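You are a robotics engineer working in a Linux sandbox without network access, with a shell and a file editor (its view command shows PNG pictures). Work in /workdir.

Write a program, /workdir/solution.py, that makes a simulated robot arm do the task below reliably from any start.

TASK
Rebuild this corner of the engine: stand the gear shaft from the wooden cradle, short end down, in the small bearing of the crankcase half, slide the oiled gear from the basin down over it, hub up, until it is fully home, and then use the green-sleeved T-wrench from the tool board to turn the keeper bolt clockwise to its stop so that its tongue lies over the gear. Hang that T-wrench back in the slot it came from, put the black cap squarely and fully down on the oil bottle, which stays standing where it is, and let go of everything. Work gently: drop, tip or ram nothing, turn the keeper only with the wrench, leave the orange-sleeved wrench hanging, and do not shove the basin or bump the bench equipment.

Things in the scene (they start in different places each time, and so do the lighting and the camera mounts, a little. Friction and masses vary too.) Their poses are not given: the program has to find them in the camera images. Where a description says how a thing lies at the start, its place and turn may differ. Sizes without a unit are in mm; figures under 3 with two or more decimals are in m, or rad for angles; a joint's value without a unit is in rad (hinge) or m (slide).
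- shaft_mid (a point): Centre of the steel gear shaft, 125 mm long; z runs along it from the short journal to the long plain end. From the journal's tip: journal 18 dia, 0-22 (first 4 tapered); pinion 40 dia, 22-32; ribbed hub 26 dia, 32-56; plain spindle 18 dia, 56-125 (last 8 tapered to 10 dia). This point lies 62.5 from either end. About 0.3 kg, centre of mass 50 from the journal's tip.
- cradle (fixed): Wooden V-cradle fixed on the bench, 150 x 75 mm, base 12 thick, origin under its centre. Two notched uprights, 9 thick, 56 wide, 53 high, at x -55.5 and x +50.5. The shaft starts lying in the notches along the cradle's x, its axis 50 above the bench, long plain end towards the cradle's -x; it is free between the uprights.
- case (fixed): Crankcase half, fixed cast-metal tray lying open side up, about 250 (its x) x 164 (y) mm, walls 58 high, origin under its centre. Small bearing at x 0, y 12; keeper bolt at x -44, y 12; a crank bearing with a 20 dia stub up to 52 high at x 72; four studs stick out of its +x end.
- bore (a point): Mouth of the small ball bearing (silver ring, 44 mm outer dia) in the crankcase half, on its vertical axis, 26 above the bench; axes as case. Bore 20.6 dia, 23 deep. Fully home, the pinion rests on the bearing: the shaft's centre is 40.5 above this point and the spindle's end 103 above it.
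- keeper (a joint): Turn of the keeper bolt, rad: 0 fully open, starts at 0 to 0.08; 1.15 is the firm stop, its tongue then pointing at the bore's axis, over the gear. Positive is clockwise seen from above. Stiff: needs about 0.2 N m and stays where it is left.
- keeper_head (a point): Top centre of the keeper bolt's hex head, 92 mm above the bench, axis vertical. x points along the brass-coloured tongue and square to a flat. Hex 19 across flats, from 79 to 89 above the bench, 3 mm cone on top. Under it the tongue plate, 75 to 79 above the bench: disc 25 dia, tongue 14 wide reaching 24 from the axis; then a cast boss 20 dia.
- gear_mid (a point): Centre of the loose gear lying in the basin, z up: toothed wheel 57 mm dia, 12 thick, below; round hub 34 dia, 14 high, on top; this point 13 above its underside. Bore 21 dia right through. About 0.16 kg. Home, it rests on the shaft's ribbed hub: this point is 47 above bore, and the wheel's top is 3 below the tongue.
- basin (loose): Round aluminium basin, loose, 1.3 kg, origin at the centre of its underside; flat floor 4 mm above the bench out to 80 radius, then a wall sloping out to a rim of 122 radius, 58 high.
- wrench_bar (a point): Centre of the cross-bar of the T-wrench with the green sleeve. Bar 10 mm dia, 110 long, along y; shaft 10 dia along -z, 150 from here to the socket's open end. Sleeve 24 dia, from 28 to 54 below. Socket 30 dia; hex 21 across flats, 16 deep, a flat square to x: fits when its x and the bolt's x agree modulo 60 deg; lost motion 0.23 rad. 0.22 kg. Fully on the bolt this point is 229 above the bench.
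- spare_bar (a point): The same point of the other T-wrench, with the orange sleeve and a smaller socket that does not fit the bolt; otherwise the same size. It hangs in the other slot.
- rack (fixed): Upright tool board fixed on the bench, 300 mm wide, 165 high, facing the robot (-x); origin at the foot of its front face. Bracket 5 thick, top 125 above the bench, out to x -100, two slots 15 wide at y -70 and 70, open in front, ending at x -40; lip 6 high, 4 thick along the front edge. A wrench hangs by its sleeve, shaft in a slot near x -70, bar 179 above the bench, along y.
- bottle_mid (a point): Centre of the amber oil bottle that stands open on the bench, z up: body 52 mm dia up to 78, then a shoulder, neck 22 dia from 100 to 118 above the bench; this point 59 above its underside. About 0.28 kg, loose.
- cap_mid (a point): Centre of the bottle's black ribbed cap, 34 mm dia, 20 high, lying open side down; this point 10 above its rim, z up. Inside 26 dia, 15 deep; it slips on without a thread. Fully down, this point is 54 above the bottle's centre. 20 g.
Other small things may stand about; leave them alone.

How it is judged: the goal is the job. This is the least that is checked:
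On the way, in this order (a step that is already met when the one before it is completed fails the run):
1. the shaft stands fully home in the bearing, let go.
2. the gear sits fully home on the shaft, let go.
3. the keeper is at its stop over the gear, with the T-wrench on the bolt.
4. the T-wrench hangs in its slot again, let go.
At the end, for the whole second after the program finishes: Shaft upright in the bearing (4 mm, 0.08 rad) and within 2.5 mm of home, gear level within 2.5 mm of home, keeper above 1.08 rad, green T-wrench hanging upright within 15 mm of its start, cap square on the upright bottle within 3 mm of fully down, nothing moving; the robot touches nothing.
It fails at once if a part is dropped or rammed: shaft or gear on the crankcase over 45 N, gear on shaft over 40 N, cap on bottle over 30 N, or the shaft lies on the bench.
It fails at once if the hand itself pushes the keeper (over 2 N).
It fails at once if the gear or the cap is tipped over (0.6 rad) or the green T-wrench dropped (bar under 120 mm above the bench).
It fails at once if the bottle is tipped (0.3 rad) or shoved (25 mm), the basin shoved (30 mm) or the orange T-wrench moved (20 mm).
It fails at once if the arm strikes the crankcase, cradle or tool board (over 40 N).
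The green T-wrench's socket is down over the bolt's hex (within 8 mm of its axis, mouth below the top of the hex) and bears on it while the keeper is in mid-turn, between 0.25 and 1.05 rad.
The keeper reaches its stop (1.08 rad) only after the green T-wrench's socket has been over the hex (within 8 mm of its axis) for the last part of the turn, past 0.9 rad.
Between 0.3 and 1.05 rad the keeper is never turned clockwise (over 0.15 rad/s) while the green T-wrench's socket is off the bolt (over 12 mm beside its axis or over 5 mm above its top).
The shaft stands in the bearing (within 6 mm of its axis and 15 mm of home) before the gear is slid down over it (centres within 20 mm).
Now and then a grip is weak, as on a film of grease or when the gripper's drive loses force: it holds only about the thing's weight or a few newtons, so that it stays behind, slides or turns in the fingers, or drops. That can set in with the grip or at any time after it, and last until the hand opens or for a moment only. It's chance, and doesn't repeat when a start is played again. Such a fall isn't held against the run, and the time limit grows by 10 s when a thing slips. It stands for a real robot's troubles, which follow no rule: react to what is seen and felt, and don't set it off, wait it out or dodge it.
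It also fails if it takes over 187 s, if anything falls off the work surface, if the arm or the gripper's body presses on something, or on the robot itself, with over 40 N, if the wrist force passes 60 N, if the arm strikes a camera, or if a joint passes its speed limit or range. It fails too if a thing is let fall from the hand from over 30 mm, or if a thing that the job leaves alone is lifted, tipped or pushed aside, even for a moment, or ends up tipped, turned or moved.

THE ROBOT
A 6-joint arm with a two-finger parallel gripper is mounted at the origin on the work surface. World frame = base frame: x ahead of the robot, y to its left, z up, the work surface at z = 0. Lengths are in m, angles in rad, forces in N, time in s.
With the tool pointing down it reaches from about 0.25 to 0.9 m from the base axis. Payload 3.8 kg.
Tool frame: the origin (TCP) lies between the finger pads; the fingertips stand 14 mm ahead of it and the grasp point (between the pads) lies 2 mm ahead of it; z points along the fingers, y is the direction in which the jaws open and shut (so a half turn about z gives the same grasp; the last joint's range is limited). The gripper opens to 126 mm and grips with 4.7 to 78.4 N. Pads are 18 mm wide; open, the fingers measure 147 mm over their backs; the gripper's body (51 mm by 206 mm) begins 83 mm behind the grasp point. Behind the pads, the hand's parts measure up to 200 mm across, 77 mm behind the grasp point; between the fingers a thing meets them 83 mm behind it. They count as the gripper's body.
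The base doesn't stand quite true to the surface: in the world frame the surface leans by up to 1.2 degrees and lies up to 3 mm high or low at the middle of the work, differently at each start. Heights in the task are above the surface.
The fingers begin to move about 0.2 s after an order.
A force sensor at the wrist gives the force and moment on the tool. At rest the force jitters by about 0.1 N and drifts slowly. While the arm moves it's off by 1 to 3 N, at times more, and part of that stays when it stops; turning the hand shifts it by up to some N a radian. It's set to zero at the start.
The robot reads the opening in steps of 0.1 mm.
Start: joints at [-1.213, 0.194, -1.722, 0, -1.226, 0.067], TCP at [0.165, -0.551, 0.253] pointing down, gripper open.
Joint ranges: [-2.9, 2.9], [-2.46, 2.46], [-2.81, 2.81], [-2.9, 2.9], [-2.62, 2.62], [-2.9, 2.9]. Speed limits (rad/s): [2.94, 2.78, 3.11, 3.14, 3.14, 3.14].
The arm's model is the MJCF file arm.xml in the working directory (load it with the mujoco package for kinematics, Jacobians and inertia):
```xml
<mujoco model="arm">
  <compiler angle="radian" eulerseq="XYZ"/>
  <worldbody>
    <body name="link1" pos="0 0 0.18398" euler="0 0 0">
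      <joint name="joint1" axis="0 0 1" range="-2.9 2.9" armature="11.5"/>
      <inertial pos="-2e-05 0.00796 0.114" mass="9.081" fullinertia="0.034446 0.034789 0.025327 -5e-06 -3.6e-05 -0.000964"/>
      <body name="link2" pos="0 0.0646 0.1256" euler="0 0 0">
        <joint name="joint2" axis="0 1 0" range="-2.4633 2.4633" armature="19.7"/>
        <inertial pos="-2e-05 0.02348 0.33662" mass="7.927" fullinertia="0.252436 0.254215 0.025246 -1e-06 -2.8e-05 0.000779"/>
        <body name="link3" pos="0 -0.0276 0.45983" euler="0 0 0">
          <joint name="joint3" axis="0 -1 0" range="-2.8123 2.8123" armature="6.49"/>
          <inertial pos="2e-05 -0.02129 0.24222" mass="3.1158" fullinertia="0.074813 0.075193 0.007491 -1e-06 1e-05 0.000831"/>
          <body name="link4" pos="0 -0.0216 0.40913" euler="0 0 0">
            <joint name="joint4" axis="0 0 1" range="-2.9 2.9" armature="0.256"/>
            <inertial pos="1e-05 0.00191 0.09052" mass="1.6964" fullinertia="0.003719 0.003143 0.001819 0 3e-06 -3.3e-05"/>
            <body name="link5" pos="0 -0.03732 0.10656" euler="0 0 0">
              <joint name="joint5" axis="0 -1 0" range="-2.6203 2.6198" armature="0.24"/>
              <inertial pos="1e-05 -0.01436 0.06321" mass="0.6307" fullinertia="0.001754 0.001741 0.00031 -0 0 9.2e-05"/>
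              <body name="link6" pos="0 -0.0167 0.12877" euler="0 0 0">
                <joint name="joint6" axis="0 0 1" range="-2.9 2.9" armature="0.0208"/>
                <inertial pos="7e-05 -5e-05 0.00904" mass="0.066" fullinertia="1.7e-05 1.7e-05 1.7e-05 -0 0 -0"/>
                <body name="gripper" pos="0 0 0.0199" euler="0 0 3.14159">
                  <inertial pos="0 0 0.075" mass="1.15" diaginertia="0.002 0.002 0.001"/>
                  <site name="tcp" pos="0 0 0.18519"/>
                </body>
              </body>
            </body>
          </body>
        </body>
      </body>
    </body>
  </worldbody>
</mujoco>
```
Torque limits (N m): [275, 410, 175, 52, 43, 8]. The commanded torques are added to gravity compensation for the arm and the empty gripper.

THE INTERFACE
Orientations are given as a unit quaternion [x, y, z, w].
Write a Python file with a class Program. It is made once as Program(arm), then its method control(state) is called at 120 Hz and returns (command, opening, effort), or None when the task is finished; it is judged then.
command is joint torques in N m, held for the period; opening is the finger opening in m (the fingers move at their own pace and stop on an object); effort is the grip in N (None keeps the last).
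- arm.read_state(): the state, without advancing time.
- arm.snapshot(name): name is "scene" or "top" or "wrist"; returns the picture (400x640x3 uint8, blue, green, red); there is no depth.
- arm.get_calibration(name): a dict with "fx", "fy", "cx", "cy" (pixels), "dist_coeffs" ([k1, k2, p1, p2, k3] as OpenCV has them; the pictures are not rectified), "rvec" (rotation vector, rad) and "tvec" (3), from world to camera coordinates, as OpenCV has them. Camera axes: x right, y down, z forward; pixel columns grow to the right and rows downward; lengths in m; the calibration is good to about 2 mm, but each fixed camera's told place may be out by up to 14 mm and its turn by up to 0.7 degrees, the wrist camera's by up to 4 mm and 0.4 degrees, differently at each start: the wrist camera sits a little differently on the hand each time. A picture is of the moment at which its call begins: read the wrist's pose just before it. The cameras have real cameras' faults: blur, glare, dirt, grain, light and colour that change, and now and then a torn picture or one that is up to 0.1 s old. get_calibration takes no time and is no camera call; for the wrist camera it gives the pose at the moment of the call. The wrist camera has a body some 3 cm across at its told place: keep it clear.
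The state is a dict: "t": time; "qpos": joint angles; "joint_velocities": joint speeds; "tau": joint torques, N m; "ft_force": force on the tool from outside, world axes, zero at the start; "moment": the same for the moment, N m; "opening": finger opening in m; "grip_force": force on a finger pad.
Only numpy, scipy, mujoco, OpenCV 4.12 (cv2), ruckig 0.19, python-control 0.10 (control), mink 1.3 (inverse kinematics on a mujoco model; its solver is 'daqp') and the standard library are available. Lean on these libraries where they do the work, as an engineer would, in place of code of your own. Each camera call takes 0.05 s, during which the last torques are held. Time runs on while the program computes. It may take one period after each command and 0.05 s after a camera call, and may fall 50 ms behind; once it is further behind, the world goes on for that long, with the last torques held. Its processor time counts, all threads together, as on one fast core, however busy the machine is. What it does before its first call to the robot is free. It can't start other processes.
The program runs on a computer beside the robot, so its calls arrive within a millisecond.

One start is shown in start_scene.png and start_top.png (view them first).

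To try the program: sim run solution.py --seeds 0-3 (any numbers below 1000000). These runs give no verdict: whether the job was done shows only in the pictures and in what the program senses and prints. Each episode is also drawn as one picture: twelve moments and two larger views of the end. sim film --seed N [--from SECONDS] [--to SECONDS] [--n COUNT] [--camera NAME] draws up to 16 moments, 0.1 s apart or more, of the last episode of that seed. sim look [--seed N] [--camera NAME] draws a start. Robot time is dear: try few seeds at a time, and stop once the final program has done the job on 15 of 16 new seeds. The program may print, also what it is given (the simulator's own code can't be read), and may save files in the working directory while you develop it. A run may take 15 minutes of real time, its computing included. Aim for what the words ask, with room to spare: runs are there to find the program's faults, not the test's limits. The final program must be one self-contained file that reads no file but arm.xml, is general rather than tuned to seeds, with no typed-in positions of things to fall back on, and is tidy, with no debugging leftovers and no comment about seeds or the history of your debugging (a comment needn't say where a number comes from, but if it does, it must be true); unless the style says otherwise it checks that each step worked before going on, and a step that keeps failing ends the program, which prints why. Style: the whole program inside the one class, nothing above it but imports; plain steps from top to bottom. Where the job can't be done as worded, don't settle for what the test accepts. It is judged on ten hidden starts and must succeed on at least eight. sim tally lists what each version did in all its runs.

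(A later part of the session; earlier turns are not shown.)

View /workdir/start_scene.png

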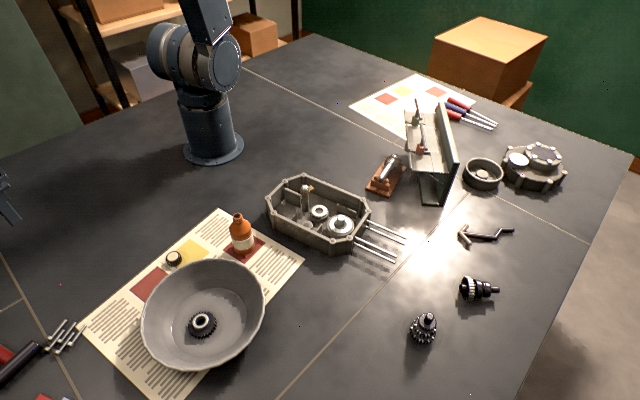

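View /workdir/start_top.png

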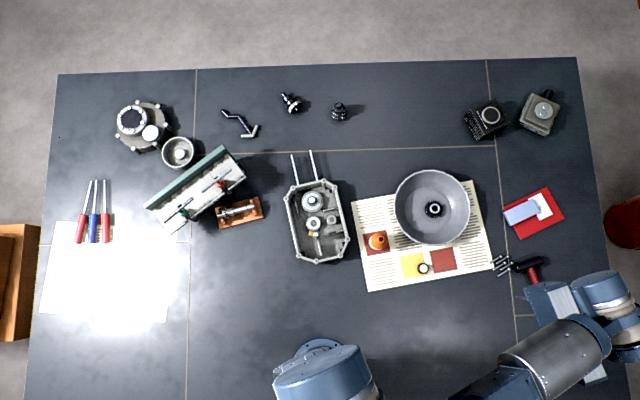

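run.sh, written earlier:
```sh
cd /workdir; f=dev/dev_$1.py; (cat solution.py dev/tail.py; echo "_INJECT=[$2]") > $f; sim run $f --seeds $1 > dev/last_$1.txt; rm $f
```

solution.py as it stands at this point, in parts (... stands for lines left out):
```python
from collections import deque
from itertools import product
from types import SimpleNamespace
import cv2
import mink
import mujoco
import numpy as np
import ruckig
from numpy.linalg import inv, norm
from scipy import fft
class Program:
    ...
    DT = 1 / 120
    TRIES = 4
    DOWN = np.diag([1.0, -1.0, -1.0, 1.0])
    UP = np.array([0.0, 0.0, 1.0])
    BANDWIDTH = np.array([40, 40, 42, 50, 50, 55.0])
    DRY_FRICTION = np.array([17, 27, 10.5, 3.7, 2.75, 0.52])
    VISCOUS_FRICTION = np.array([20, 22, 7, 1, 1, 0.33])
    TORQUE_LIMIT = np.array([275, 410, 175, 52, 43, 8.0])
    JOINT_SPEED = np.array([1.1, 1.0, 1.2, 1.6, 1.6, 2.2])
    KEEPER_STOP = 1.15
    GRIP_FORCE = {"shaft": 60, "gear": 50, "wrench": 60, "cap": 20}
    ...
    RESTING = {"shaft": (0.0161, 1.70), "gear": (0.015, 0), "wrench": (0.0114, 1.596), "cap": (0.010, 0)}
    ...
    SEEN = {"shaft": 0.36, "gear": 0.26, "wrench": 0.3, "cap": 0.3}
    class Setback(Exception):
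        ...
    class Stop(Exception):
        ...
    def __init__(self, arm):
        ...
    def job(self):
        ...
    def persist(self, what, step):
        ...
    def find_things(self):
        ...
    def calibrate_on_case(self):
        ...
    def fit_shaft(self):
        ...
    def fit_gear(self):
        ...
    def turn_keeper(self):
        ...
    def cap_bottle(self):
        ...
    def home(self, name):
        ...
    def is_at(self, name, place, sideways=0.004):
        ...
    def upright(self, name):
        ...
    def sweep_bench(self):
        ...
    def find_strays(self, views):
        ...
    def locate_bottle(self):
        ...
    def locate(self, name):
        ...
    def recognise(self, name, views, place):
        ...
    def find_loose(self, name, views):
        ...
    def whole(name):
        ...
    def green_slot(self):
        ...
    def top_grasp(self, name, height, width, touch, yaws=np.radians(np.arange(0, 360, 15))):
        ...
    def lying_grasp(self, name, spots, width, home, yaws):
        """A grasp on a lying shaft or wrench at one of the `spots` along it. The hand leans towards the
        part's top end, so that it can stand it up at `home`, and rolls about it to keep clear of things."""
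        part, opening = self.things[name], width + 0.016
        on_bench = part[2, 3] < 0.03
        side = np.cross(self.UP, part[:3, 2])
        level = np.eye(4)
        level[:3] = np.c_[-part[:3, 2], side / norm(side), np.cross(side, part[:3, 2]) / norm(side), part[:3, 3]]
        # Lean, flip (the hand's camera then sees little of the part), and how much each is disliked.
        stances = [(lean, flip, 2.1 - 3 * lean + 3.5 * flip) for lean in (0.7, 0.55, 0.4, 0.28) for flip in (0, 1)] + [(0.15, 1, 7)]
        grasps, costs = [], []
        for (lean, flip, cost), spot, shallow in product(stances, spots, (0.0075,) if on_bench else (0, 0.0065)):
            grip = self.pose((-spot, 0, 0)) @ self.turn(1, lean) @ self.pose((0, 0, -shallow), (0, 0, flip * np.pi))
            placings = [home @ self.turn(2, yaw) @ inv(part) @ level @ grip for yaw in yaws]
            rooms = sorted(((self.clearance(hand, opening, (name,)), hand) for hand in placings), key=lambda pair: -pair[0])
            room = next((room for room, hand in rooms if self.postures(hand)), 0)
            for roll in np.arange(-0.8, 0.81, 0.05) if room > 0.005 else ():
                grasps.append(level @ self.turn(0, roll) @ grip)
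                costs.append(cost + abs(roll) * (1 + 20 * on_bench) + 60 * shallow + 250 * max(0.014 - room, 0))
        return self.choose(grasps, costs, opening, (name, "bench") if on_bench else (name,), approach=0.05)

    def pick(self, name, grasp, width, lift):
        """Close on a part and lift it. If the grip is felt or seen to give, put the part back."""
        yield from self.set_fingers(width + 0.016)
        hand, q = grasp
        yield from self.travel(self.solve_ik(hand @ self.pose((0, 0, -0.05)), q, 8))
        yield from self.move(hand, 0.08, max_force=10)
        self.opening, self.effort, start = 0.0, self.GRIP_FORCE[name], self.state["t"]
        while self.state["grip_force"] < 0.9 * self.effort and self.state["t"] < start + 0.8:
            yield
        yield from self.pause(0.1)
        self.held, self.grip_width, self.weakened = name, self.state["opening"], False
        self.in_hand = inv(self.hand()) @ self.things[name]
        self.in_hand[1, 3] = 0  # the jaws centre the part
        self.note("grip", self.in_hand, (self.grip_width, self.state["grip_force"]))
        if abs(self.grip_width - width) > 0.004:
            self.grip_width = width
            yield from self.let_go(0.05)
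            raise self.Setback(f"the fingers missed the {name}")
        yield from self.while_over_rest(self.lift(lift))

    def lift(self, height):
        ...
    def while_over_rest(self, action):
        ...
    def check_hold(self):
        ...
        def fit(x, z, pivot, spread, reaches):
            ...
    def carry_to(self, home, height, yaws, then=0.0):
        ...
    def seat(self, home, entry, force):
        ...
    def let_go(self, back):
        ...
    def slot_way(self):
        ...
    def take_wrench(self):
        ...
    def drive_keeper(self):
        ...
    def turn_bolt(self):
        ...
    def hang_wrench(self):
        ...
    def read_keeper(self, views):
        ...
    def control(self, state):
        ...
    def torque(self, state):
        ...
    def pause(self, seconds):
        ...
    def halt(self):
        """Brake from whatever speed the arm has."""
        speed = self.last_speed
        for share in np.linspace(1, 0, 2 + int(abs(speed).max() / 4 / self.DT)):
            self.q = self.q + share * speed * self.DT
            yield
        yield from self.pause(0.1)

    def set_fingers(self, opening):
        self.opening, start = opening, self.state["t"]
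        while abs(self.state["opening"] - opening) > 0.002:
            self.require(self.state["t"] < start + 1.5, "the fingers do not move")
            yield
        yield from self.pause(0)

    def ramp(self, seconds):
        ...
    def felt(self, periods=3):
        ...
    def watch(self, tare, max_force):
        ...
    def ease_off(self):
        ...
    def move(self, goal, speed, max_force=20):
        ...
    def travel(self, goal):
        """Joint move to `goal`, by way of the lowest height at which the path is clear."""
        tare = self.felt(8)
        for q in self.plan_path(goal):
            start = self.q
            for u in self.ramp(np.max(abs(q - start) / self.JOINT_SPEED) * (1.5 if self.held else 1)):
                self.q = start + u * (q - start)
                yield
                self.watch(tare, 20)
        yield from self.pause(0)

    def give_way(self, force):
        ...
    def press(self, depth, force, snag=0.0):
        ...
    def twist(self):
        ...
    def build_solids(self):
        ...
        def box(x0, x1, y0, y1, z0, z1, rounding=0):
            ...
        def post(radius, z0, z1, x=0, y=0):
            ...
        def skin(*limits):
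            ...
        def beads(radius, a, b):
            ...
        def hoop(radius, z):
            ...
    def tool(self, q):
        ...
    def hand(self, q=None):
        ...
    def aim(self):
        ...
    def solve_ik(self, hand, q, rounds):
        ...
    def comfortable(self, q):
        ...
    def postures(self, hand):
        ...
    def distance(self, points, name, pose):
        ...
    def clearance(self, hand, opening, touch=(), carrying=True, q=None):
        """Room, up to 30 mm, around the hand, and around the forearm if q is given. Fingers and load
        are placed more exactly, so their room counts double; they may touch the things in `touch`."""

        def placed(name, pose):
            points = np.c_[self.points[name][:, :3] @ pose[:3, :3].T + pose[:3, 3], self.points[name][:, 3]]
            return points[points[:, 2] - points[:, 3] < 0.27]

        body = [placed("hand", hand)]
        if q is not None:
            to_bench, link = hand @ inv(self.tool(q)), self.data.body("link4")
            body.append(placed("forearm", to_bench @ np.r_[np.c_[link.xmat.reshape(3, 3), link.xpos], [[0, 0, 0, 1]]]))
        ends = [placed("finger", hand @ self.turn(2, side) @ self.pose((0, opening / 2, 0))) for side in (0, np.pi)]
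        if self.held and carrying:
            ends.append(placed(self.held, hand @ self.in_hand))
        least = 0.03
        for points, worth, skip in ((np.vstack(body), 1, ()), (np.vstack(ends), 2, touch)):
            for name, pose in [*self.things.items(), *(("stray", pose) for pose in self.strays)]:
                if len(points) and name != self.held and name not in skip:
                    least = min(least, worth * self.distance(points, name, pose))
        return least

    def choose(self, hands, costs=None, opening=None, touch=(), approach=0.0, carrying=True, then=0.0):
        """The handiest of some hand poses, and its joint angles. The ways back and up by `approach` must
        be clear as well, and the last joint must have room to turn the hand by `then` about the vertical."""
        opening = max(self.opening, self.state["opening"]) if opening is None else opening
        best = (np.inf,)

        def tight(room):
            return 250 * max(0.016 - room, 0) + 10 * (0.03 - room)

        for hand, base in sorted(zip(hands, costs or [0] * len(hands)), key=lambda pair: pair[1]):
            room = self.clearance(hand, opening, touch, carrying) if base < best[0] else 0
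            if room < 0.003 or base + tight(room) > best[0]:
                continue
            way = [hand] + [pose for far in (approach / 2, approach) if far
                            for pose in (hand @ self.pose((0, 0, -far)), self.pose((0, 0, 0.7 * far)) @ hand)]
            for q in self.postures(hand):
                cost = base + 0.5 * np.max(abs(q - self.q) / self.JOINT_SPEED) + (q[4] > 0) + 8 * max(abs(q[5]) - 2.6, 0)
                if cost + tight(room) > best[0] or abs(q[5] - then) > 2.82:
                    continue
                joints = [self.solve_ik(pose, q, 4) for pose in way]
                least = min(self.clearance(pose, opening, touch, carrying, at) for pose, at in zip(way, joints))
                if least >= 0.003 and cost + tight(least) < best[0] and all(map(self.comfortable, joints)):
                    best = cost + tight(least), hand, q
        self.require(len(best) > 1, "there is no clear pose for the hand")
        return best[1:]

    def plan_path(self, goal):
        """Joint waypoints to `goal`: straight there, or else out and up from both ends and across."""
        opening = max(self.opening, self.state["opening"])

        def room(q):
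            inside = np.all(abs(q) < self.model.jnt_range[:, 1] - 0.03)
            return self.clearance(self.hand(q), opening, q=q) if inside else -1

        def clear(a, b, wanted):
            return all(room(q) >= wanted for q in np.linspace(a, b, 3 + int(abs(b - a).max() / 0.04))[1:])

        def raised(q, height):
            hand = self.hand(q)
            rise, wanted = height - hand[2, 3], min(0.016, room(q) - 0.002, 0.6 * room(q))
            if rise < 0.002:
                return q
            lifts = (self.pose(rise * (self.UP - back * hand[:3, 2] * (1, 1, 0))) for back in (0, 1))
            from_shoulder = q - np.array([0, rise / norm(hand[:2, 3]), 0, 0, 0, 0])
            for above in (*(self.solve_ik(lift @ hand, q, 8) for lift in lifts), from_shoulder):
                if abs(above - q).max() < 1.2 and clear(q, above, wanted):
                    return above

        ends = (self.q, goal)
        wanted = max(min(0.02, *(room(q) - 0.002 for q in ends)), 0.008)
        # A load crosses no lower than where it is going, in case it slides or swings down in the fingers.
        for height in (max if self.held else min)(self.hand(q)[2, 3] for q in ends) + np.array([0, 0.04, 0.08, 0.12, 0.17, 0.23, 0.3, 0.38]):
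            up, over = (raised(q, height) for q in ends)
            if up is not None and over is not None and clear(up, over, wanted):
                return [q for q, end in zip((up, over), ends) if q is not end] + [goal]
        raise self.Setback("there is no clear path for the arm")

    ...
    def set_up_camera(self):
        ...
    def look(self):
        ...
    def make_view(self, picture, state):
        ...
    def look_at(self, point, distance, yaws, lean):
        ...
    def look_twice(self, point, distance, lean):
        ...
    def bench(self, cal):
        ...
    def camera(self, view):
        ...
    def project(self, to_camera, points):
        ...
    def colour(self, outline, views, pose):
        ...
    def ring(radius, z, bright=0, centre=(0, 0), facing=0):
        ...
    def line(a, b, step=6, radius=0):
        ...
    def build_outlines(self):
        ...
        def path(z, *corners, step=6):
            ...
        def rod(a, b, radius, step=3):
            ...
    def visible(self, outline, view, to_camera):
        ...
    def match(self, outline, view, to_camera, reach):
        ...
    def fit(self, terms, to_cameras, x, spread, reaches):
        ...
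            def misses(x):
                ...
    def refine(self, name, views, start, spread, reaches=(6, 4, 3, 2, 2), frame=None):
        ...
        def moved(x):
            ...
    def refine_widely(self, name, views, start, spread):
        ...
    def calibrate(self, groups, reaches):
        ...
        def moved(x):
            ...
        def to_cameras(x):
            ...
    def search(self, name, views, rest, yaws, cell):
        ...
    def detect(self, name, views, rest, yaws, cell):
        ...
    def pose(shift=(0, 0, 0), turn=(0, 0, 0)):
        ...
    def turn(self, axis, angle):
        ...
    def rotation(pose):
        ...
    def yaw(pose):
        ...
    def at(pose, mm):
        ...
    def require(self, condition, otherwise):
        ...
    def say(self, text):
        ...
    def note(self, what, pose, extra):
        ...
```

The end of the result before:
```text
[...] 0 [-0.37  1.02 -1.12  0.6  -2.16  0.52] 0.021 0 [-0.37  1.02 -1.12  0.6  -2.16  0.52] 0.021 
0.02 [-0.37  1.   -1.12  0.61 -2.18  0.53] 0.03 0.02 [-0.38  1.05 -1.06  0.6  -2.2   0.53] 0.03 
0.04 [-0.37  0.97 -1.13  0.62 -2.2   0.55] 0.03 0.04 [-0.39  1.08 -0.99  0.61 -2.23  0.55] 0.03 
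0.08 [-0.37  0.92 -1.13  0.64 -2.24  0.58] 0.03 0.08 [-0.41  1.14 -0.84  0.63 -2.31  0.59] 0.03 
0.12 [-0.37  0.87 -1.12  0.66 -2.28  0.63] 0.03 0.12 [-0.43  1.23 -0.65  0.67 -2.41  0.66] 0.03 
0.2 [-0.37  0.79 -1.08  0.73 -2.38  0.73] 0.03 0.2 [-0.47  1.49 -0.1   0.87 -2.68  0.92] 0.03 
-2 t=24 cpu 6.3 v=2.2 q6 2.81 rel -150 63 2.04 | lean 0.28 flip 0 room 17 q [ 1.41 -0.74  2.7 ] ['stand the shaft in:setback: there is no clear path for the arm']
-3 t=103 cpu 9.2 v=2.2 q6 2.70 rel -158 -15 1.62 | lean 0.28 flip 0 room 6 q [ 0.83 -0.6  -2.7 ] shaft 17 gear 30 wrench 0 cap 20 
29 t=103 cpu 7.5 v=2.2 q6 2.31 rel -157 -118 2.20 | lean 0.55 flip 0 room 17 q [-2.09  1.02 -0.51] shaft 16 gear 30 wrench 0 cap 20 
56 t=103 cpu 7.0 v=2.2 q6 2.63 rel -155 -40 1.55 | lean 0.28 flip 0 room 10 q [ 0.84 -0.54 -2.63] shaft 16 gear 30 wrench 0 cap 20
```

```bash
cd /workdir; python - <<'E'
s=open('solution.py').read()
def cut(a,b,new):
    global s
    i=s.index(a);j=s.index(b,i);s=s[:i]+new+s[j:]
cut("        def room(q):\n            inside","        def clear(a","""        limit = self.model.jnt_range[:, 1] - 0.05

        def room(q):
            return self.clearance(self.hand(q), opening, q=q)

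""")
s=s.replace('''self.state["opening"])

        limit =''','''self.state["opening"])
        limit =''')
cut("            lifts = (self.pose(rise","        ends = (self.q, goal)",'''            for back in (0, 1):
                lift = self.pose(rise * (self.UP - back * hand[:3, 2] * (1, 1, 0)))
                above = np.clip(self.solve_ik(lift @ hand, q, 8), -limit, limit)
                if abs(above - q).max() < 1.5 and clear(q, above, wanted):
                    return above

''')
s=s.replace('''        tare = self.felt(8)
        for q in self.plan_path(goal):''','''        tare, limit = self.felt(8), self.model.jnt_range[:, 1] - 0.02
        self.require(np.all(abs(goal) < limit), "the pose is beyond a joint's range")
        for q in self.plan_path(goal):''')
open('solution.py','w').write(s)
E
sed -i 's/vmax=0;qm=0/vmax=0;qm=0/' dev/kin.py
export OMP_NUM_THREADS=1 OPENBLAS_NUM_THREADS=1;  python dev/kin.py "[-1,-2,-3,-4,-5,-6,-7,*range(0,120)]" | cut -c1-220 > dev/k.txt; grep -c . dev/k.txt; grep "setback\|flip 1\|room [0-9] \|^-\|q6 2.8[6-9]\|q6 2.9" dev/k.txt;  sim film --seed 13 --from 24 --to 38 --n 12
```

```text
127
-1 t=100 cpu 5.8 v=2.2 q6 2.59 rel -200 -44 1.27 | lean 0.70 flip 0 room 16 q [ 0.77 -1.09 -2.36] shaft 24 gear 30 wrench 0 cap 20 
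-2 t=103 cpu 7.4 v=2.2 q6 2.85 rel -150 63 2.04 | lean 0.28 flip 0 room 17 q [ 1.41 -0.74  2.7 ] shaft 16 gear 30 wrench 0 cap 20 
-3 t=103 cpu 8.0 v=2.2 q6 2.70 rel -158 -15 1.62 | lean 0.28 flip 0 room 6 q [ 0.83 -0.6  -2.7 ] shaft 17 gear 30 wrench 0 cap 20 
-4 t=103 cpu 7.7 v=2.2 q6 2.58 rel -200 204 1.50 | lean 0.55 flip 0 room 15 q [ 0.86 -0.8  -2.42] shaft 12 gear 30 wrench 0 cap 20 
-5 t=107 cpu 6.2 v=2.2 q6 2.56 rel -174 176 1.90 | lean 0.40 flip 0 room 17 q [-1.76  0.67 -0.35] shaft 15 gear 30 wrench 0 cap 20 
-6 t=102 cpu 6.6 v=2.2 q6 2.55 rel -171 84 1.91 | lean 0.55 flip 0 room 17 q [-1.71  0.84 -0.46] shaft 19 gear 30 wrench 0 cap 20 
-7 t=104 cpu 6.8 v=2.2 q6 2.58 rel -156 27 1.53 | lean 0.40 flip 0 room 12 q [-1.92  0.62 -0.07] shaft 13 gear 30 wrench 0 cap 20 
9 t=101 cpu 8.2 v=2.2 q6 2.67 rel -167 -42 1.67 | lean 0.28 flip 0 room 9 q [ 0.74 -0.66 -2.67] shaft 17 gear 30 wrench 0 cap 20 
picture: /workdir/pics/part_2_13.png
```

```bash
cd /workdir; 
bash dev/run.sh 12 "('shaft',.45,.4,'weak'),('gear',2.6,.5,'drop')" &
sleep 1; bash dev/run.sh 15 "('shaft',3.0,.5,'drop'),('cap',1.8,.5,'drop')" &
sleep 1; bash dev/run.sh 16 "('wrench',3.2,.5,'drop')" &
sleep 1; bash dev/run.sh 17 "('shaft',3.6,.25,'weak'),('wrench',10.5,1.5,'weak')" &
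wait; for s in 12 15 16 17; do grep -v "detect [crb]\|cal \[\|stray\|green" dev/last_$s.txt; done
```

View /workdir/pics/part_2_13.png

```text
seed 12: ran (37.98 s, 11.3 s of it while the program computed)
  peaks (forces smoothed over 0.04 s; joint_speed as a share of its limit): {'wrist_N': 2.97, 'joint_speed': 0.7}
  printed:
       0.0 s  find the things
       6.0 s      detect gear [ 668.6 -219.9   17. ] [0.0, 0.0, -0.0] (0.541 0.695 1.233)
       6.0 s  calibrate on the crankcase
      17.0 s      keeper [-0.   0.1  0. ] [0.0, 0.0, 1.119] (0.722 0.031)
      17.0 s  stand the shaft in the bearing
      21.0 s      shaft [ 0.1  0.  -1.9] [0.002, 0.0, 0.0] 0.606
      22.9 s  setback: the fingers do not move
      23.2 s  stand the shaft in the bearing
      25.2 s      shaft [ 0.1  0.  -1.9] [0.002, 0.0, 0.0] 0.614
      27.8 s  setback: the fingers do not move
      28.0 s  stand the shaft in the bearing
      30.1 s      shaft [ 0.1  0.  -1.9] [0.002, 0.0, 0.0] 0.614
      32.1 s  setback: the fingers do not move
      32.4 s  stand the shaft in the bearing
      34.5 s      shaft [ 0.1  0.  -1.9] [0.002, 0.0, 0.0] 0.615
      36.4 s  setback: the fingers do not move
      36.7 s  STOP could not stand the shaft in the bearing: the fingers do not move
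    saved /workdir/data/r_226436086.pkl
seed 12 drawn, picture: /workdir/pics/film_33_12.png
1 run
seed 15: ran (36.56 s, 9.33 s of it while the program computed)
  peaks (forces smoothed over 0.04 s; joint_speed as a share of its limit): {'wrist_N': 3.02, 'joint_speed': 0.7}
  printed:
       0.0 s  find the things
       6.1 s      detect gear [ 654.4 -209.2   17. ] [0.0, 0.0, -0.0] (0.531 0.591 1.177)
       6.1 s  calibrate on the crankcase
      17.5 s      keeper [-0.   0.1  0. ] [0.0, 0.0, 1.099] (0.726 0.051)
      17.5 s  stand the shaft in the bearing
      21.4 s      shaft [ 0.  -0.1 -2.1] [0.002, 0.0, 0.0] 0.600
      23.0 s  setback: the fingers do not move
      23.2 s  stand the shaft in the bearing
      25.3 s      shaft [ 0.  -0.1 -2.2] [0.002, 0.0, 0.0] 0.599
      27.1 s  setback: the fingers do not move
      27.4 s  stand the shaft in the bearing
      29.5 s      shaft [ 0.  -0.1 -2.2] [0.003, 0.0, 0.0] 0.603
      31.0 s  setback: the fingers do not move
      31.2 s  stand the shaft in the bearing
      33.5 s      shaft [ 0.  -0.1 -2.2] [0.003, 0.0, 0.0] 0.605
      35.0 s  setback: the fingers do not move
      35.3 s  STOP could not stand the shaft in the bearing: the fingers do not move
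    saved /workdir/data/r_226434361.pkl
seed 15 drawn, picture: /workdir/pics/film_34_15.png
1 run
seed 16: ran (36.21 s, 8.53 s of it while the program computed)
  peaks (forces smoothed over 0.04 s; joint_speed as a share of its limit): {'wrist_N': 2.94, 'joint_speed': 0.7}
  printed:
       0.0 s  find the things
       6.0 s      detect gear [ 600.  -390.9   17. ] [0.0, 0.0, -0.0] (0.491 0.587 1.423)
       6.0 s  calibrate on the crankcase
      17.2 s      keeper [0.  0.1 0. ] [0.0, 0.0, 1.102] (0.739 0.048)
      17.2 s  stand the shaft in the bearing
      21.3 s      shaft [ 0.1  0.1 -1.5] [0.003, -0.0, -0.0] 0.545
      22.8 s  setback: the fingers do not move
      23.1 s  stand the shaft in the bearing
      25.2 s      shaft [ 0.1  0.1 -1.5] [0.002, 0.0, 0.0] 0.544
      26.7 s  setback: the fingers do not move
      27.0 s  stand the shaft in the bearing
      29.1 s      shaft [ 0.1  0.1 -1.5] [0.003, -0.0, -0.0] 0.541
      30.6 s  setback: the fingers do not move
      30.9 s  stand the shaft in the bearing
      33.1 s      shaft [ 0.1  0.1 -1.5] [0.003, -0.0, -0.0] 0.541
      34.6 s  setback: the fingers do not move
      34.9 s  STOP could not stand the shaft in the bearing: the fingers do not move
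    saved /workdir/data/r_226438043.pkl
seed 16 drawn, picture: /workdir/pics/film_35_16.png
1 run
seed 17: ran (35.08 s, 7.87 s of it while the program computed)
  peaks (forces smoothed over 0.04 s; joint_speed as a share of its limit): {'wrist_N': 2.92, 'joint_speed': 0.7}
  printed:
       0.0 s  find the things
       5.9 s      detect gear [ 600.9 -268.7   17. ] [0.0, 0.0, -0.0] (0.465 0.612 1.426)
       5.9 s  calibrate on the crankcase
      16.1 s      keeper [0.1 0.1 0. ] [0.0, 0.0, 1.133] (0.797 0.017)
      16.1 s  stand the shaft in the bearing
      20.3 s      shaft [0.  0.2 2. ] [-0.005, -0.0, 0.0] 0.513
      21.8 s  setback: the fingers do not move
      22.0 s  stand the shaft in the bearing
      24.2 s      shaft [0.  0.2 2. ] [-0.005, -0.0, 0.0] 0.512
      25.9 s  setback: the fingers do not move
      26.1 s  stand the shaft in the bearing
      28.2 s      shaft [0.  0.2 2. ] [-0.005, -0.0, 0.0] 0.508
      29.7 s  setback: the fingers do not move
      29.9 s  stand the shaft in the bearing
      32.0 s      shaft [0.  0.2 2. ] [-0.005, -0.0, 0.0] 0.509
      33.5 s  setback: the fingers do not move
      33.8 s  STOP could not stand the shaft in the bearing: the fingers do not move
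    saved /workdir/data/r_226447061.pkl
seed 17 drawn, picture: /workdir/pics/film_36_17.png
1 run
```

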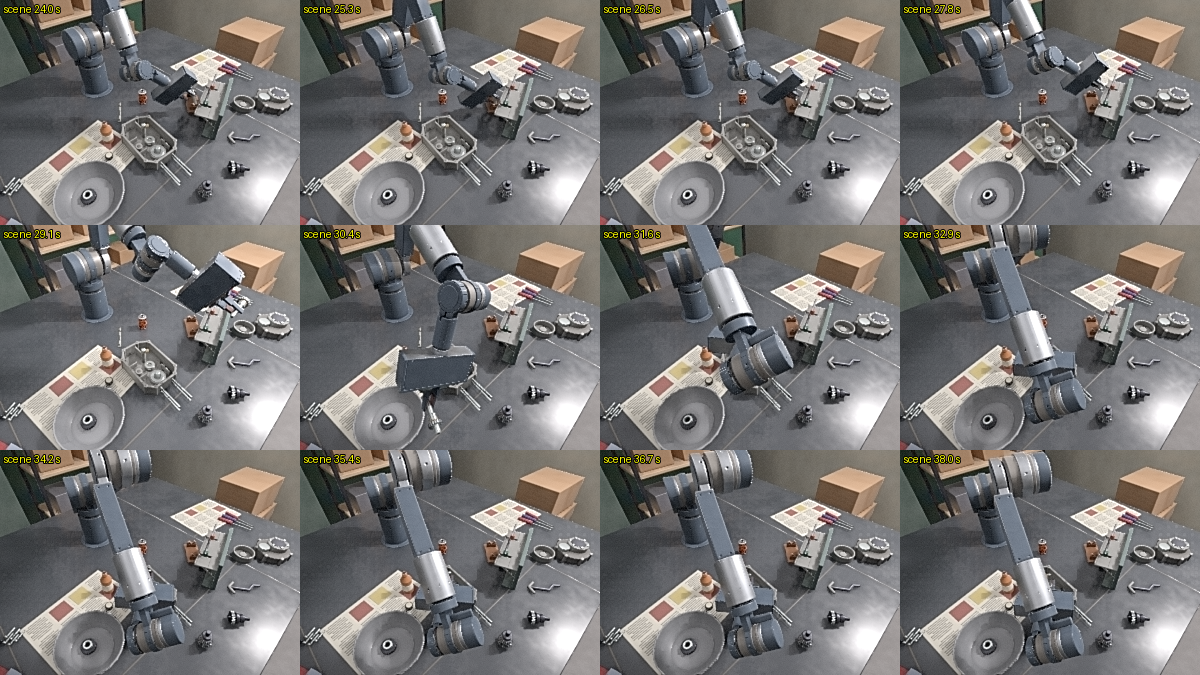

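```bash
cd /workdir; python - <<'E'
s=open('solution.py').read()
def cut(a,b,new):
    global s
    i=s.index(a);j=s.index(b,i);s=s[:i]+new+s[j:]
def rep(a,b):
    global s
    assert a in s,a
    s=s.replace(a,b)
cut("    def set_fingers(","    def ramp(",'''    def wait_for(self, condition, seconds):
        for _ in range(round(seconds / self.DT)):
            if condition():
                break
            yield
        yield from self.pause(0)

    def set_fingers(self, opening):
        self.opening = opening
        yield from self.wait_for(lambda: abs(self.state["opening"] - opening) < 0.002, 1.5)
        self.require(abs(self.state["opening"] - opening) < 0.003, "the fingers do not move")

''')
cut('        self.opening, self.effort, start = 0.0','        yield from self.pause(0.1)\n        self.held','''        self.opening, self.effort = 0.0, self.GRIP_FORCE[name]
        yield from self.wait_for(lambda: self.state["grip_force"] > 0.9 * self.effort, 0.8)
''')
rep(" for flip in (0, 1)] + [(0.15, 1, 7)]"," for flip in (0, 1)]")
rep('''        body = [placed("hand", hand)]
''','''        least, body = 0.03, [placed("hand", hand)]
''')
rep('''[[0, 0, 0, 1]]]))
''','''[[0, 0, 0, 1]]]))
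            least = np.min(body[1][:, 2] - body[1][:, 3] - 0.07, initial=least)  # stay above the bench's clutter
''')
rep("        least = 0.03\n        for points, worth","        for points, worth")
open('solution.py','w').write(s)
E
export OMP_NUM_THREADS=1 OPENBLAS_NUM_THREADS=1;  python dev/kin.py "[-1,-2,-3,-4,-5,-6,-7,9,24,56,29,5]" | cut -c1-220 | tee dev/k.txt; grep -q setback dev/k.txt && exit
bash dev/run.sh 12 "('shaft',.45,.4,'weak'),('gear',2.6,.5,'drop')" &
sleep 1; bash dev/run.sh 15 "('shaft',3.0,.5,'drop'),('cap',1.8,.5,'drop')" &
sleep 1; bash dev/run.sh 16 "('wrench',3.2,.5,'drop')" &
sleep 1; bash dev/run.sh 17 "('shaft',3.6,.25,'weak'),('wrench',10.5,1.5,'weak')" &
wait; for s in 12 15 16 17; do grep -v "detect [crb]\|cal \[\|stray\|green" dev/last_$s.txt; done
```

```text
-1 t=100 cpu 5.2 v=2.2 q6 2.59 rel -200 -44 1.27 | lean 0.70 flip 0 room 16 q [ 0.77 -1.09 -2.36] shaft 24 gear 30 wrench 0 cap 20 
-2 t=103 cpu 8.4 v=2.2 q6 2.85 rel -150 63 2.04 | lean 0.28 flip 0 room 17 q [ 1.41 -0.74  2.7 ] shaft 16 gear 30 wrench 0 cap 20 
-3 t=103 cpu 9.1 v=2.2 q6 2.70 rel -158 -15 1.62 | lean 0.28 flip 0 room 6 q [ 0.83 -0.6  -2.7 ] shaft 17 gear 30 wrench 0 cap 20 
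-4 t=103 cpu 7.4 v=2.2 q6 2.58 rel -200 204 1.50 | lean 0.55 flip 0 room 15 q [ 0.86 -0.8  -2.42] shaft 12 gear 30 wrench 0 cap 20 
-5 t=107 cpu 8.4 v=2.2 q6 2.56 rel -174 176 1.90 | lean 0.40 flip 0 room 17 q [-1.76  0.67 -0.35] shaft 15 gear 30 wrench 0 cap 20 
-6 t=102 cpu 7.3 v=2.2 q6 2.55 rel -171 84 1.91 | lean 0.55 flip 0 room 17 q [-1.71  0.84 -0.46] shaft 19 gear 30 wrench 0 cap 20 
-7 t=104 cpu 9.6 v=2.2 q6 2.58 rel -156 27 1.53 | lean 0.40 flip 0 room 12 q [-1.92  0.62 -0.07] shaft 13 gear 30 wrench 0 cap 20 
9 t=101 cpu 8.5 v=2.2 q6 2.67 rel -167 -42 1.67 | lean 0.28 flip 0 room 9 q [ 0.74 -0.66 -2.67] shaft 17 gear 30 wrench 0 cap 20 
24 t=104 cpu 7.9 v=2.2 q6 2.46 rel -153 45 2.20 | lean 0.28 flip 0 room 14 q [-1.34  0.67 -0.79] shaft 16 gear 30 wrench 0 cap 20 
56 t=103 cpu 7.9 v=2.2 q6 2.63 rel -155 -40 1.55 | lean 0.28 flip 0 room 10 q [ 0.84 -0.54 -2.63] shaft 16 gear 30 wrench 0 cap 20 
29 t=103 cpu 7.9 v=2.2 q6 2.31 rel -157 -118 2.20 | lean 0.55 flip 0 room 17 q [-2.09  1.02 -0.51] shaft 16 gear 30 wrench 0 cap 20 
5 t=101 cpu 7.6 v=2.2 q6 2.51 rel -203 115 2.11 | lean 0.28 flip 0 room 17 q [ 0.65 -0.64 -2.42] shaft 7 gear 30 wrench 0 cap 20 
seed 12: ran (158.42 s, 9.7 s of it while the program computed)
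  peaks (forces smoothed over 0.04 s; joint_speed as a share of its limit): {'wrist_N': 12.51, 'joint_speed': 0.7}
  printed:
       0.0 s  find the things
       5.9 s      detect gear [ 668.6 -219.9   17. ] [0.0, 0.0, -0.0] (0.546 0.692 1.230)
       5.9 s  calibrate on the crankcase
      17.7 s      keeper [0.  0.1 0. ] [0.0, 0.0, 1.124] (0.734 0.026)
      17.7 s  stand the shaft in the bearing
      21.4 s      shaft [ 0.1  0.  -1.9] [0.002, 0.0, 0.0] 0.605
      27.1 s      grip [22.2  0.  12.9] [-2.257, -0.516, 1.7] (0.017 59.999)
      31.0 s  setback: the grip on the shaft is weak
      31.2 s  stand the shaft in the bearing
      34.1 s      shaft [ 0.   0.  -1.2] [0.002, 0.0, 0.0] 0.658
      40.7 s      grip [22.2  0.  12.9] [-2.257, -0.516, 1.7] (0.017 59.998)
      42.0 s      hold [ 0.  -0.   0.2] [0.0, -0.008, 0.0] (0.589 0.596 False)
      46.5 s      hold [-0.2  0.1  0.2] [0.0, -0.003, 0.0] (0.566 0.573 False)
      50.6 s      seat [-0.   0.1  0.4] [0.0, 0.001, -1.047] [-0.  0.  0.]
      57.2 s      shaft [ 0.3 -0.1  0.2] [0.0, 0.0, 0.0] 0.576
      57.2 s  slide the gear home
      60.1 s      gear [-1.3 -0.6  0.3] [0.0, 0.0, 0.0] 0.636
      63.2 s      grip [-0.2  0.  15.5] [1.571, 2.72, 0.001] (0.033 49.999)
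      64.7 s      hold [ 0.6  0.1 -0.8] [0.0, -0.014, -0.0] (0.524 0.544 False)
      66.6 s  setback: the gear has slipped out of the fingers
      67.2 s  slide the gear home
      69.4 s  hunting for the gear
      69.4 s      detect gear [519.9  46.2  15. ] [0.0, 0.0, 0.0] (0.399 0.439 0.593)
      75.8 s      detect gear [ 645.5 -285.6   15. ] [0.0, 0.0, -0.0] (0.565 0.596 0.849)
      79.2 s      loose [ 645.1 -286.3   16.9] [0.0, 0.0, -0.0] 0.480
      81.8 s  setback: the hand has run into something
      82.2 s  slide the gear home
      85.4 s      gear [-0.7  0.4  0.3] [0.0, 0.0, 0.0] 0.451
      88.4 s      grip [-0.1  0.  15.6] [2.221, 2.222, 0.0] (0.032 50.000)
      89.9 s      hold [ 1.3  0.1 -0.3] [-0.0, -0.013, -0.0] (0.495 0.541 False)
      93.0 s      hold [ 1.1 -0.  -0.3] [0.0, -0.014, 0.0] (0.423 0.502 False)
      98.1 s      seat [-0.   0.3  0. ] [0.0, 0.001, -1.571] [-0.  0.  0.]
     103.5 s      gear [ 0.5 -0.  -0.5] [0.0, 0.0, 0.0] 0.377
     103.5 s  turn the keeper and hang up the wrench
     106.6 s      wrench [-1.9  0.  -0.1] [0.0, 0.0, 0.086] 0.644
     110.1 s      grip [ 0.1  0.  -6. ] [2.222, -2.22, -0.0] (0.009 60.000)
     111.5 s      hold [-0.2 -0.2 -1.3] [0.0, -0.002, -0.0] (0.391 0.405 False)
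     115.6 s      hold [-0.3 -0.2 -1.3] [-0.0, -0.0, -0.0] (0.535 0.545 False)
     119.1 s      seat [ 0.   0.1 -0.4] [0.0, -0.0, -0.0] [-0.  0.  0.]
     123.1 s      twist [0. 0. 0.] [0.0, 0.0, 0.0] (1.486 0.298 1.215 0.200 0.252)
     126.1 s      hold [-0.5 -0.1 -0.3] [0.0, -0.0, -0.0] (0.534 0.536 False)
     127.5 s      hold [ 0.  -0.1 -0.5] [-0.0, 0.001, -0.0] (0.437 0.439 False)
     132.5 s      hung [-0.   0.3 -0. ] [0.001, 0.0, -0.001] 0
     134.3 s      wrench [-0.   0.3 -0.3] [0.0, 0.0, 0.001] 0.718
     137.6 s      keeper [0. 0. 0.] [0.0, 0.0, -0.006] (0.902 1.156)
     137.6 s  cap the bottle
     140.5 s      bottle [-0.2 -0.  -0.5] [0.0, 0.0, 0.0] 0.506
     143.3 s      cap [-2.  -0.8 -0.1] [0.0, 0.0, 0.0] 0.776
     146.3 s      grip [-0.2  0.   8. ] [2.221, 2.222, 0.001] (0.034 20.001)
     147.4 s      hold [0.3 0.1 0.2] [0.0, 0.067, -0.0] (0.616 0.654 False)
     149.4 s      hold [0.3 0.1 0.4] [-0.0, 0.066, -0.0] (0.555 0.601 False)
     152.5 s      seat [0.1 0.2 0.5] [0.0, -0.0, 0.349] [ 0. -0.  0.]
     156.6 s      cap [ 0.   0.3 -0.3] [0.0, 0.0, 0.0] 0.625
     157.1 s  finished
    saved /workdir/data/r_226868740.pkl
seed 12 drawn, picture: /workdir/pics/film_37_12.png
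1 run
seed 15: ran (57.63 s, 11.55 s of it while the program computed)
  peaks (forces smoothed over 0.04 s; joint_speed as a share of its limit): {'wrist_N': 4.71, 'joint_speed': 0.7}
  printed:
       0.0 s  find the things
       5.9 s      detect gear [ 654.4 -209.3   17. ] [0.0, 0.0, -0.0] (0.530 0.590 1.176)
       5.9 s  calibrate on the crankcase
      17.5 s      keeper [-0.   0.1  0. ] [0.0, 0.0, 1.099] (0.729 0.051)
      17.5 s  stand the shaft in the bearing
      21.4 s      shaft [ 0.  -0.1 -2.1] [0.002, 0.0, 0.0] 0.596
      28.6 s      grip [13.9  0.   5.9] [-2.304, -0.65, 1.528] (0.017 59.998)
      30.0 s      hold [ 0.  -0.  -0.4] [0.0, -0.016, 0.0] (0.547 0.560 False)
      32.4 s  setback: the shaft has slipped out of the fingers
      33.0 s  stand the shaft in the bearing
      35.8 s  hunting for the shaft
      35.8 s      detect shaft [679.8 -21.8  16.1] [0.195, 1.692, -0.172] (0.653 0.683 0.688)
      40.0 s      loose [676.6 -22.9  15.2] [0.159, 1.683, -0.137] 0.298
      40.0 s  setback: what was taken for the shaft is something else
      40.5 s  stand the shaft in the bearing
      42.8 s  hunting for the shaft
      42.8 s      detect shaft [687.4  44.2  16.1] [0.128, 1.696, -0.113] (0.715 0.715 0.800)
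      47.1 s      loose [680.3  42.2  15.2] [0.162, 1.678, -0.148] 0.365
      47.1 s  setback: there is no clear pose for the hand
      48.4 s  stand the shaft in the bearing
      50.7 s  hunting for the shaft
      50.7 s      detect shaft [686.7  41.1  16.1] [0.16, 1.694, -0.14] (0.671 0.723 0.819)
      55.1 s      loose [689.8  40.5  15.7] [0.164, 1.682, -0.146] 0.409
      55.1 s  setback: there is no clear pose for the hand
      56.3 s  STOP could not stand the shaft in the bearing: there is no clear pose for the hand
    saved /workdir/data/r_226652149.pkl
seed 15 drawn, picture: /workdir/pics/film_38_15.png
1 run
seed 16: ran (119.02 s, 13.33 s of it while the program computed)
  peaks (forces smoothed over 0.04 s; joint_speed as a share of its limit): {'wrist_N': 6.05, 'joint_speed': 0.7}
  printed:
       0.0 s  find the things
       5.9 s      detect gear [ 600.  -390.9   17. ] [0.0, 0.0, -0.0] (0.509 0.590 1.421)
       5.9 s  calibrate on the crankcase
      16.8 s      keeper [-0.   0.1  0. ] [0.0, 0.0, 1.096] (0.744 0.054)
      16.8 s  stand the shaft in the bearing
      21.1 s      shaft [ 0.1  0.1 -1.5] [0.002, -0.0, -0.0] 0.532
      25.9 s      grip [13.9  0.   5.9] [-2.37, -0.542, 1.571] (0.017 59.998)
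      28.5 s  setback: the grip on the shaft is weak
      28.8 s  stand the shaft in the bearing
      32.0 s      shaft [ 0.   0.1 -1.6] [0.002, 0.0, 0.0] 0.576
      37.0 s      grip [13.9  0.   5.9] [-2.37, -0.542, 1.571] (0.017 59.998)
      38.3 s      hold [-0.1  0.1  1. ] [0.0, 0.035, 0.0] (0.561 0.558 False)
      42.4 s      hold [ 0.1 -0.1  5.2] [0.0, -0.002, 0.0] (0.454 0.481 False)
      46.5 s      seat [-0.   0.1  0.5] [0.0, 0.0, -0.786] [-0.  0.  0.]
      52.2 s      shaft [0.1 0.1 0.6] [0.0, 0.0, 0.0] 0.537
      52.2 s  slide the gear home
      54.9 s      gear [ 1.8 -1.4  0.1] [0.0, 0.0, 0.0] 0.718
      58.0 s      grip [-0.2  0.  15.5] [3.114, 0.411, 0.001] (0.033 50.000)
      59.5 s      hold [ 0.4  0.  -0.5] [0.0, -0.008, -0.0] (0.498 0.514 False)
      61.9 s      hold [ 0.6 -0.  -0.5] [0.0, -0.014, -0.0] (0.402 0.432 False)
      66.9 s      seat [-0.   0.2  0.4] [0.001, 0.0, -0.262] [-0.  0.  0.]
      71.7 s      gear [-0.5  0.3 -0.4] [0.0, 0.0, 0.0] 0.417
      71.7 s  turn the keeper and hang up the wrench
      74.2 s      wrench [-1.7 -0.1  0.4] [0.0, 0.0, -0.017] 0.679
      77.7 s      grip [ 0.   0.  -5.9] [2.222, -2.221, 0.0] (0.009 60.000)
      79.1 s      hold [-0.2 -0.1 -0.5] [0.0, -0.013, -0.0] (0.387 0.420 False)
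      81.7 s  setback: the wrench has slipped out of the fingers
      82.0 s  turn the keeper and hang up the wrench
      84.8 s  hunting for the wrench
      84.8 s      detect whole wrench [583.6 124.   11.4] [1.277, 1.195, -1.245] (0.441 0.463 0.475)
      92.6 s      detect whole wrench [656.8  29.8  11.4] [-2.221, 0.062, 2.166] (0.442 0.459 0.492)
      92.6 s  setback: the wrench is not found lying where and as it can be picked up
      94.3 s  turn the keeper and hang up the wrench
      96.8 s  hunting for the wrench
      96.8 s      detect whole wrench [486.7 246.1  11.4] [2.003, 0.451, -1.953] (0.457 0.459 0.466)
     104.1 s      detect whole wrench [656.8  29.6  11.4] [-2.222, 0.059, 2.167] (0.441 0.465 0.523)
     104.1 s  setback: the wrench is not found lying where and as it can be picked up
     105.7 s  turn the keeper and hang up the wrench
     108.2 s  hunting for the wrench
     108.2 s      detect whole wrench [497.4 224.6  11.4] [2.002, 0.453, -1.952] (0.446 0.467 0.469)
     116.0 s      detect whole wrench [656.8  29.9  11.4] [-2.22, 0.063, 2.165] (0.439 0.466 0.500)
     116.0 s  setback: the wrench is not found lying where and as it can be picked up
     117.7 s  STOP could not turn the keeper and hang up the wrench: the wrench is not found lying where and as it can be picked up
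    saved /workdir/data/r_226783956.pkl
seed 16 drawn, picture: /workdir/pics/film_39_16.png
1 run
seed 17: ran (156.07 s, 7.22 s of it while the program computed)
  peaks (forces smoothed over 0.04 s; joint_speed as a share of its limit): {'wrist_N': 11.52, 'joint_speed': 0.7}
  printed:
       0.0 s  find the things
       5.9 s      detect gear [ 600.9 -268.7   17. ] [0.0, 0.0, -0.0] (0.465 0.612 1.426)
       5.9 s  calibrate on the crankcase
      16.0 s      keeper [0.1 0.1 0. ] [0.0, 0.0, 1.134] (0.797 0.016)
      16.0 s  stand the shaft in the bearing
      20.2 s      shaft [0.  0.2 2. ] [-0.005, -0.0, 0.0] 0.514
      25.5 s      grip [13.8  0.  12.4] [-2.129, -0.9, 1.411] (0.017 59.997)
      26.8 s      hold [ 0.4 -0.1 -1.5] [-0.0, -0.047, 0.0] (0.568 0.570 False)
      31.1 s      hold [ 1.7 -0.  -0.1] [-0.0, -0.495, -0.0] (0.202 0.503 True)
      31.1 s  the shaft has moved in the fingers
      33.8 s      hold [1.9 0.1 0.2] [0.0, -0.011, 0.0] (0.395 0.544 True)
      33.8 s  the shaft has moved in the fingers
      34.8 s      hold [-0.1  0.1  0.2] [-0.0, 0.003, -0.0] (0.539 0.544 True)
      39.9 s      hold [0.  0.1 0.5] [0.0, -0.003, -0.0] (0.554 0.542 True)
      39.9 s      seat [ 0.5 -0.8  2.6] [-0.002, -0.0, -1.311] [-0.  0.  0.]
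      46.1 s      shaft [-0.9  0.6  0.9] [0.0, 0.0, 0.0] 0.531
      46.1 s  slide the gear home
      48.9 s      gear [-2.9 -0.2  0.2] [0.0, 0.0, 0.0] 0.674
      51.9 s      grip [-0.1  0.  15.6] [-2.221, 2.222, -0.0] (0.033 50.000)
      54.4 s  setback: the grip on the gear is weak
      54.7 s  slide the gear home
      56.8 s      gear [-3.  -0.3  0.2] [0.0, 0.0, 0.0] 0.688
      59.9 s      grip [-0.   0.  15.6] [-0.41, 3.115, -0.0] (0.033 50.000)
      61.4 s      hold [ 0.7  0.  -0.8] [0.0, -0.005, -0.0] (0.528 0.574 False)
      64.5 s      hold [ 0.8  0.  -1.1] [0.0, 0.002, 0.0] (0.458 0.494 False)
      69.6 s      seat [ 0.1 -0.2  0.2] [-0.0, 0.001, 2.878] [-0.  0.  0.]
      74.4 s      gear [ 0.1 -0.5 -0.6] [0.0, 0.0, 0.0] 0.369
      74.4 s  turn the keeper and hang up the wrench
      76.8 s      wrench [ 2.  -0.5 -0.1] [0.0, 0.0, -0.071] 0.671
      80.4 s      grip [ 0.1  0.  -5.9] [-2.222, -2.22, 0.0] (0.009 60.000)
      81.8 s      hold [-0.4 -0.   0.2] [-0.0, -0.007, -0.0] (0.435 0.440 False)
      85.6 s      hold [-0.4 -0.1 -0.5] [0.0, -0.003, -0.0] (0.544 0.547 False)
      89.1 s      seat [-0.1 -0.2 -0. ] [-0.001, 0.0, -1.047] [ 0. -0.  0.]
      93.7 s  setback: the grip on the wrench is weak
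      94.0 s  turn the keeper and hang up the wrench
      96.5 s      wrench [-0.2  0.1  0.5] [0.0, 0.0, 0.083] 0.560
     100.3 s      grip [ 0.1  0.  -5.9] [-2.22, -2.222, -0.0] (0.009 60.001)
     102.2 s      hold [-0.7 -0.2 -1.4] [-0.0, -0.003, 0.0] (0.554 0.582 False)
     103.5 s      hold [-0.5 -0.1 -1.3] [-0.0, -0.005, 0.0] (0.488 0.553 False)
     106.9 s      seat [ 0.  -0.1 -0.3] [-0.0, -0.0, -1.048] [-0. -0.  0.]
     110.8 s      twist [0. 0. 0.] [0.0, 0.0, 0.0] (1.284 0.243 1.300 0.205 0.262)
     113.8 s      hold [-1.  -0.2 -1. ] [-0.0, 0.003, -0.0] (0.512 0.530 False)
     115.5 s      hold [-0.8  0.   0.2] [-0.0, -0.008, -0.0] (0.509 0.558 False)
     120.7 s      hung [ 0.   0.  -0.3] [0.0, -0.0, -0.0] 0
     122.4 s      wrench [ 0.1 -0.6 -0.1] [0.0, 0.0, 0.001] 0.663
     125.0 s      keeper [ 0.2 -0.   0. ] [0.0, 0.0, -0.01] (0.879 1.160)
     125.0 s  cap the bottle
     127.7 s      bottle [ 0.   0.3 -0.5] [0.0, 0.0, 0.0] 0.551
     130.1 s      cap [-2.9 -0.6  0.1] [0.0, 0.0, 0.0] 0.827
     133.3 s      grip [0.1 0.  8. ] [-2.494, -1.911, 0.0] (0.034 20.000)
     135.8 s  setback: the grip on the cap is weak
     136.1 s  cap the bottle
     138.4 s      bottle [ 0.   0.  -0.5] [0.0, 0.0, 0.0] 0.579
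     140.9 s      cap [-3.  -0.8  0.1] [0.0, 0.0, 0.0] 0.825
     144.0 s      grip [0.1 0.  8. ] [-2.722, -1.569, 0.0] (0.034 20.000)
     145.1 s      hold [ 0.3 -0.  -0.4] [-0.0, 0.065, 0.0] (0.637 0.671 False)
     147.0 s      hold [ 0.3 -0.1 -0.4] [-0.0, 0.066, 0.0] (0.601 0.642 False)
     150.1 s      seat [-0.1 -0.4  1. ] [-0.001, 0.0, 0.001] [-0. -0.  0.]
     154.3 s      cap [-0.2 -0.2  0.6] [0.0, 0.0, 0.0] 0.644
     154.8 s  finished
    saved /workdir/data/r_226899642.pkl
seed 17 drawn, picture: /workdir/pics/film_40_17.png
1 run
```

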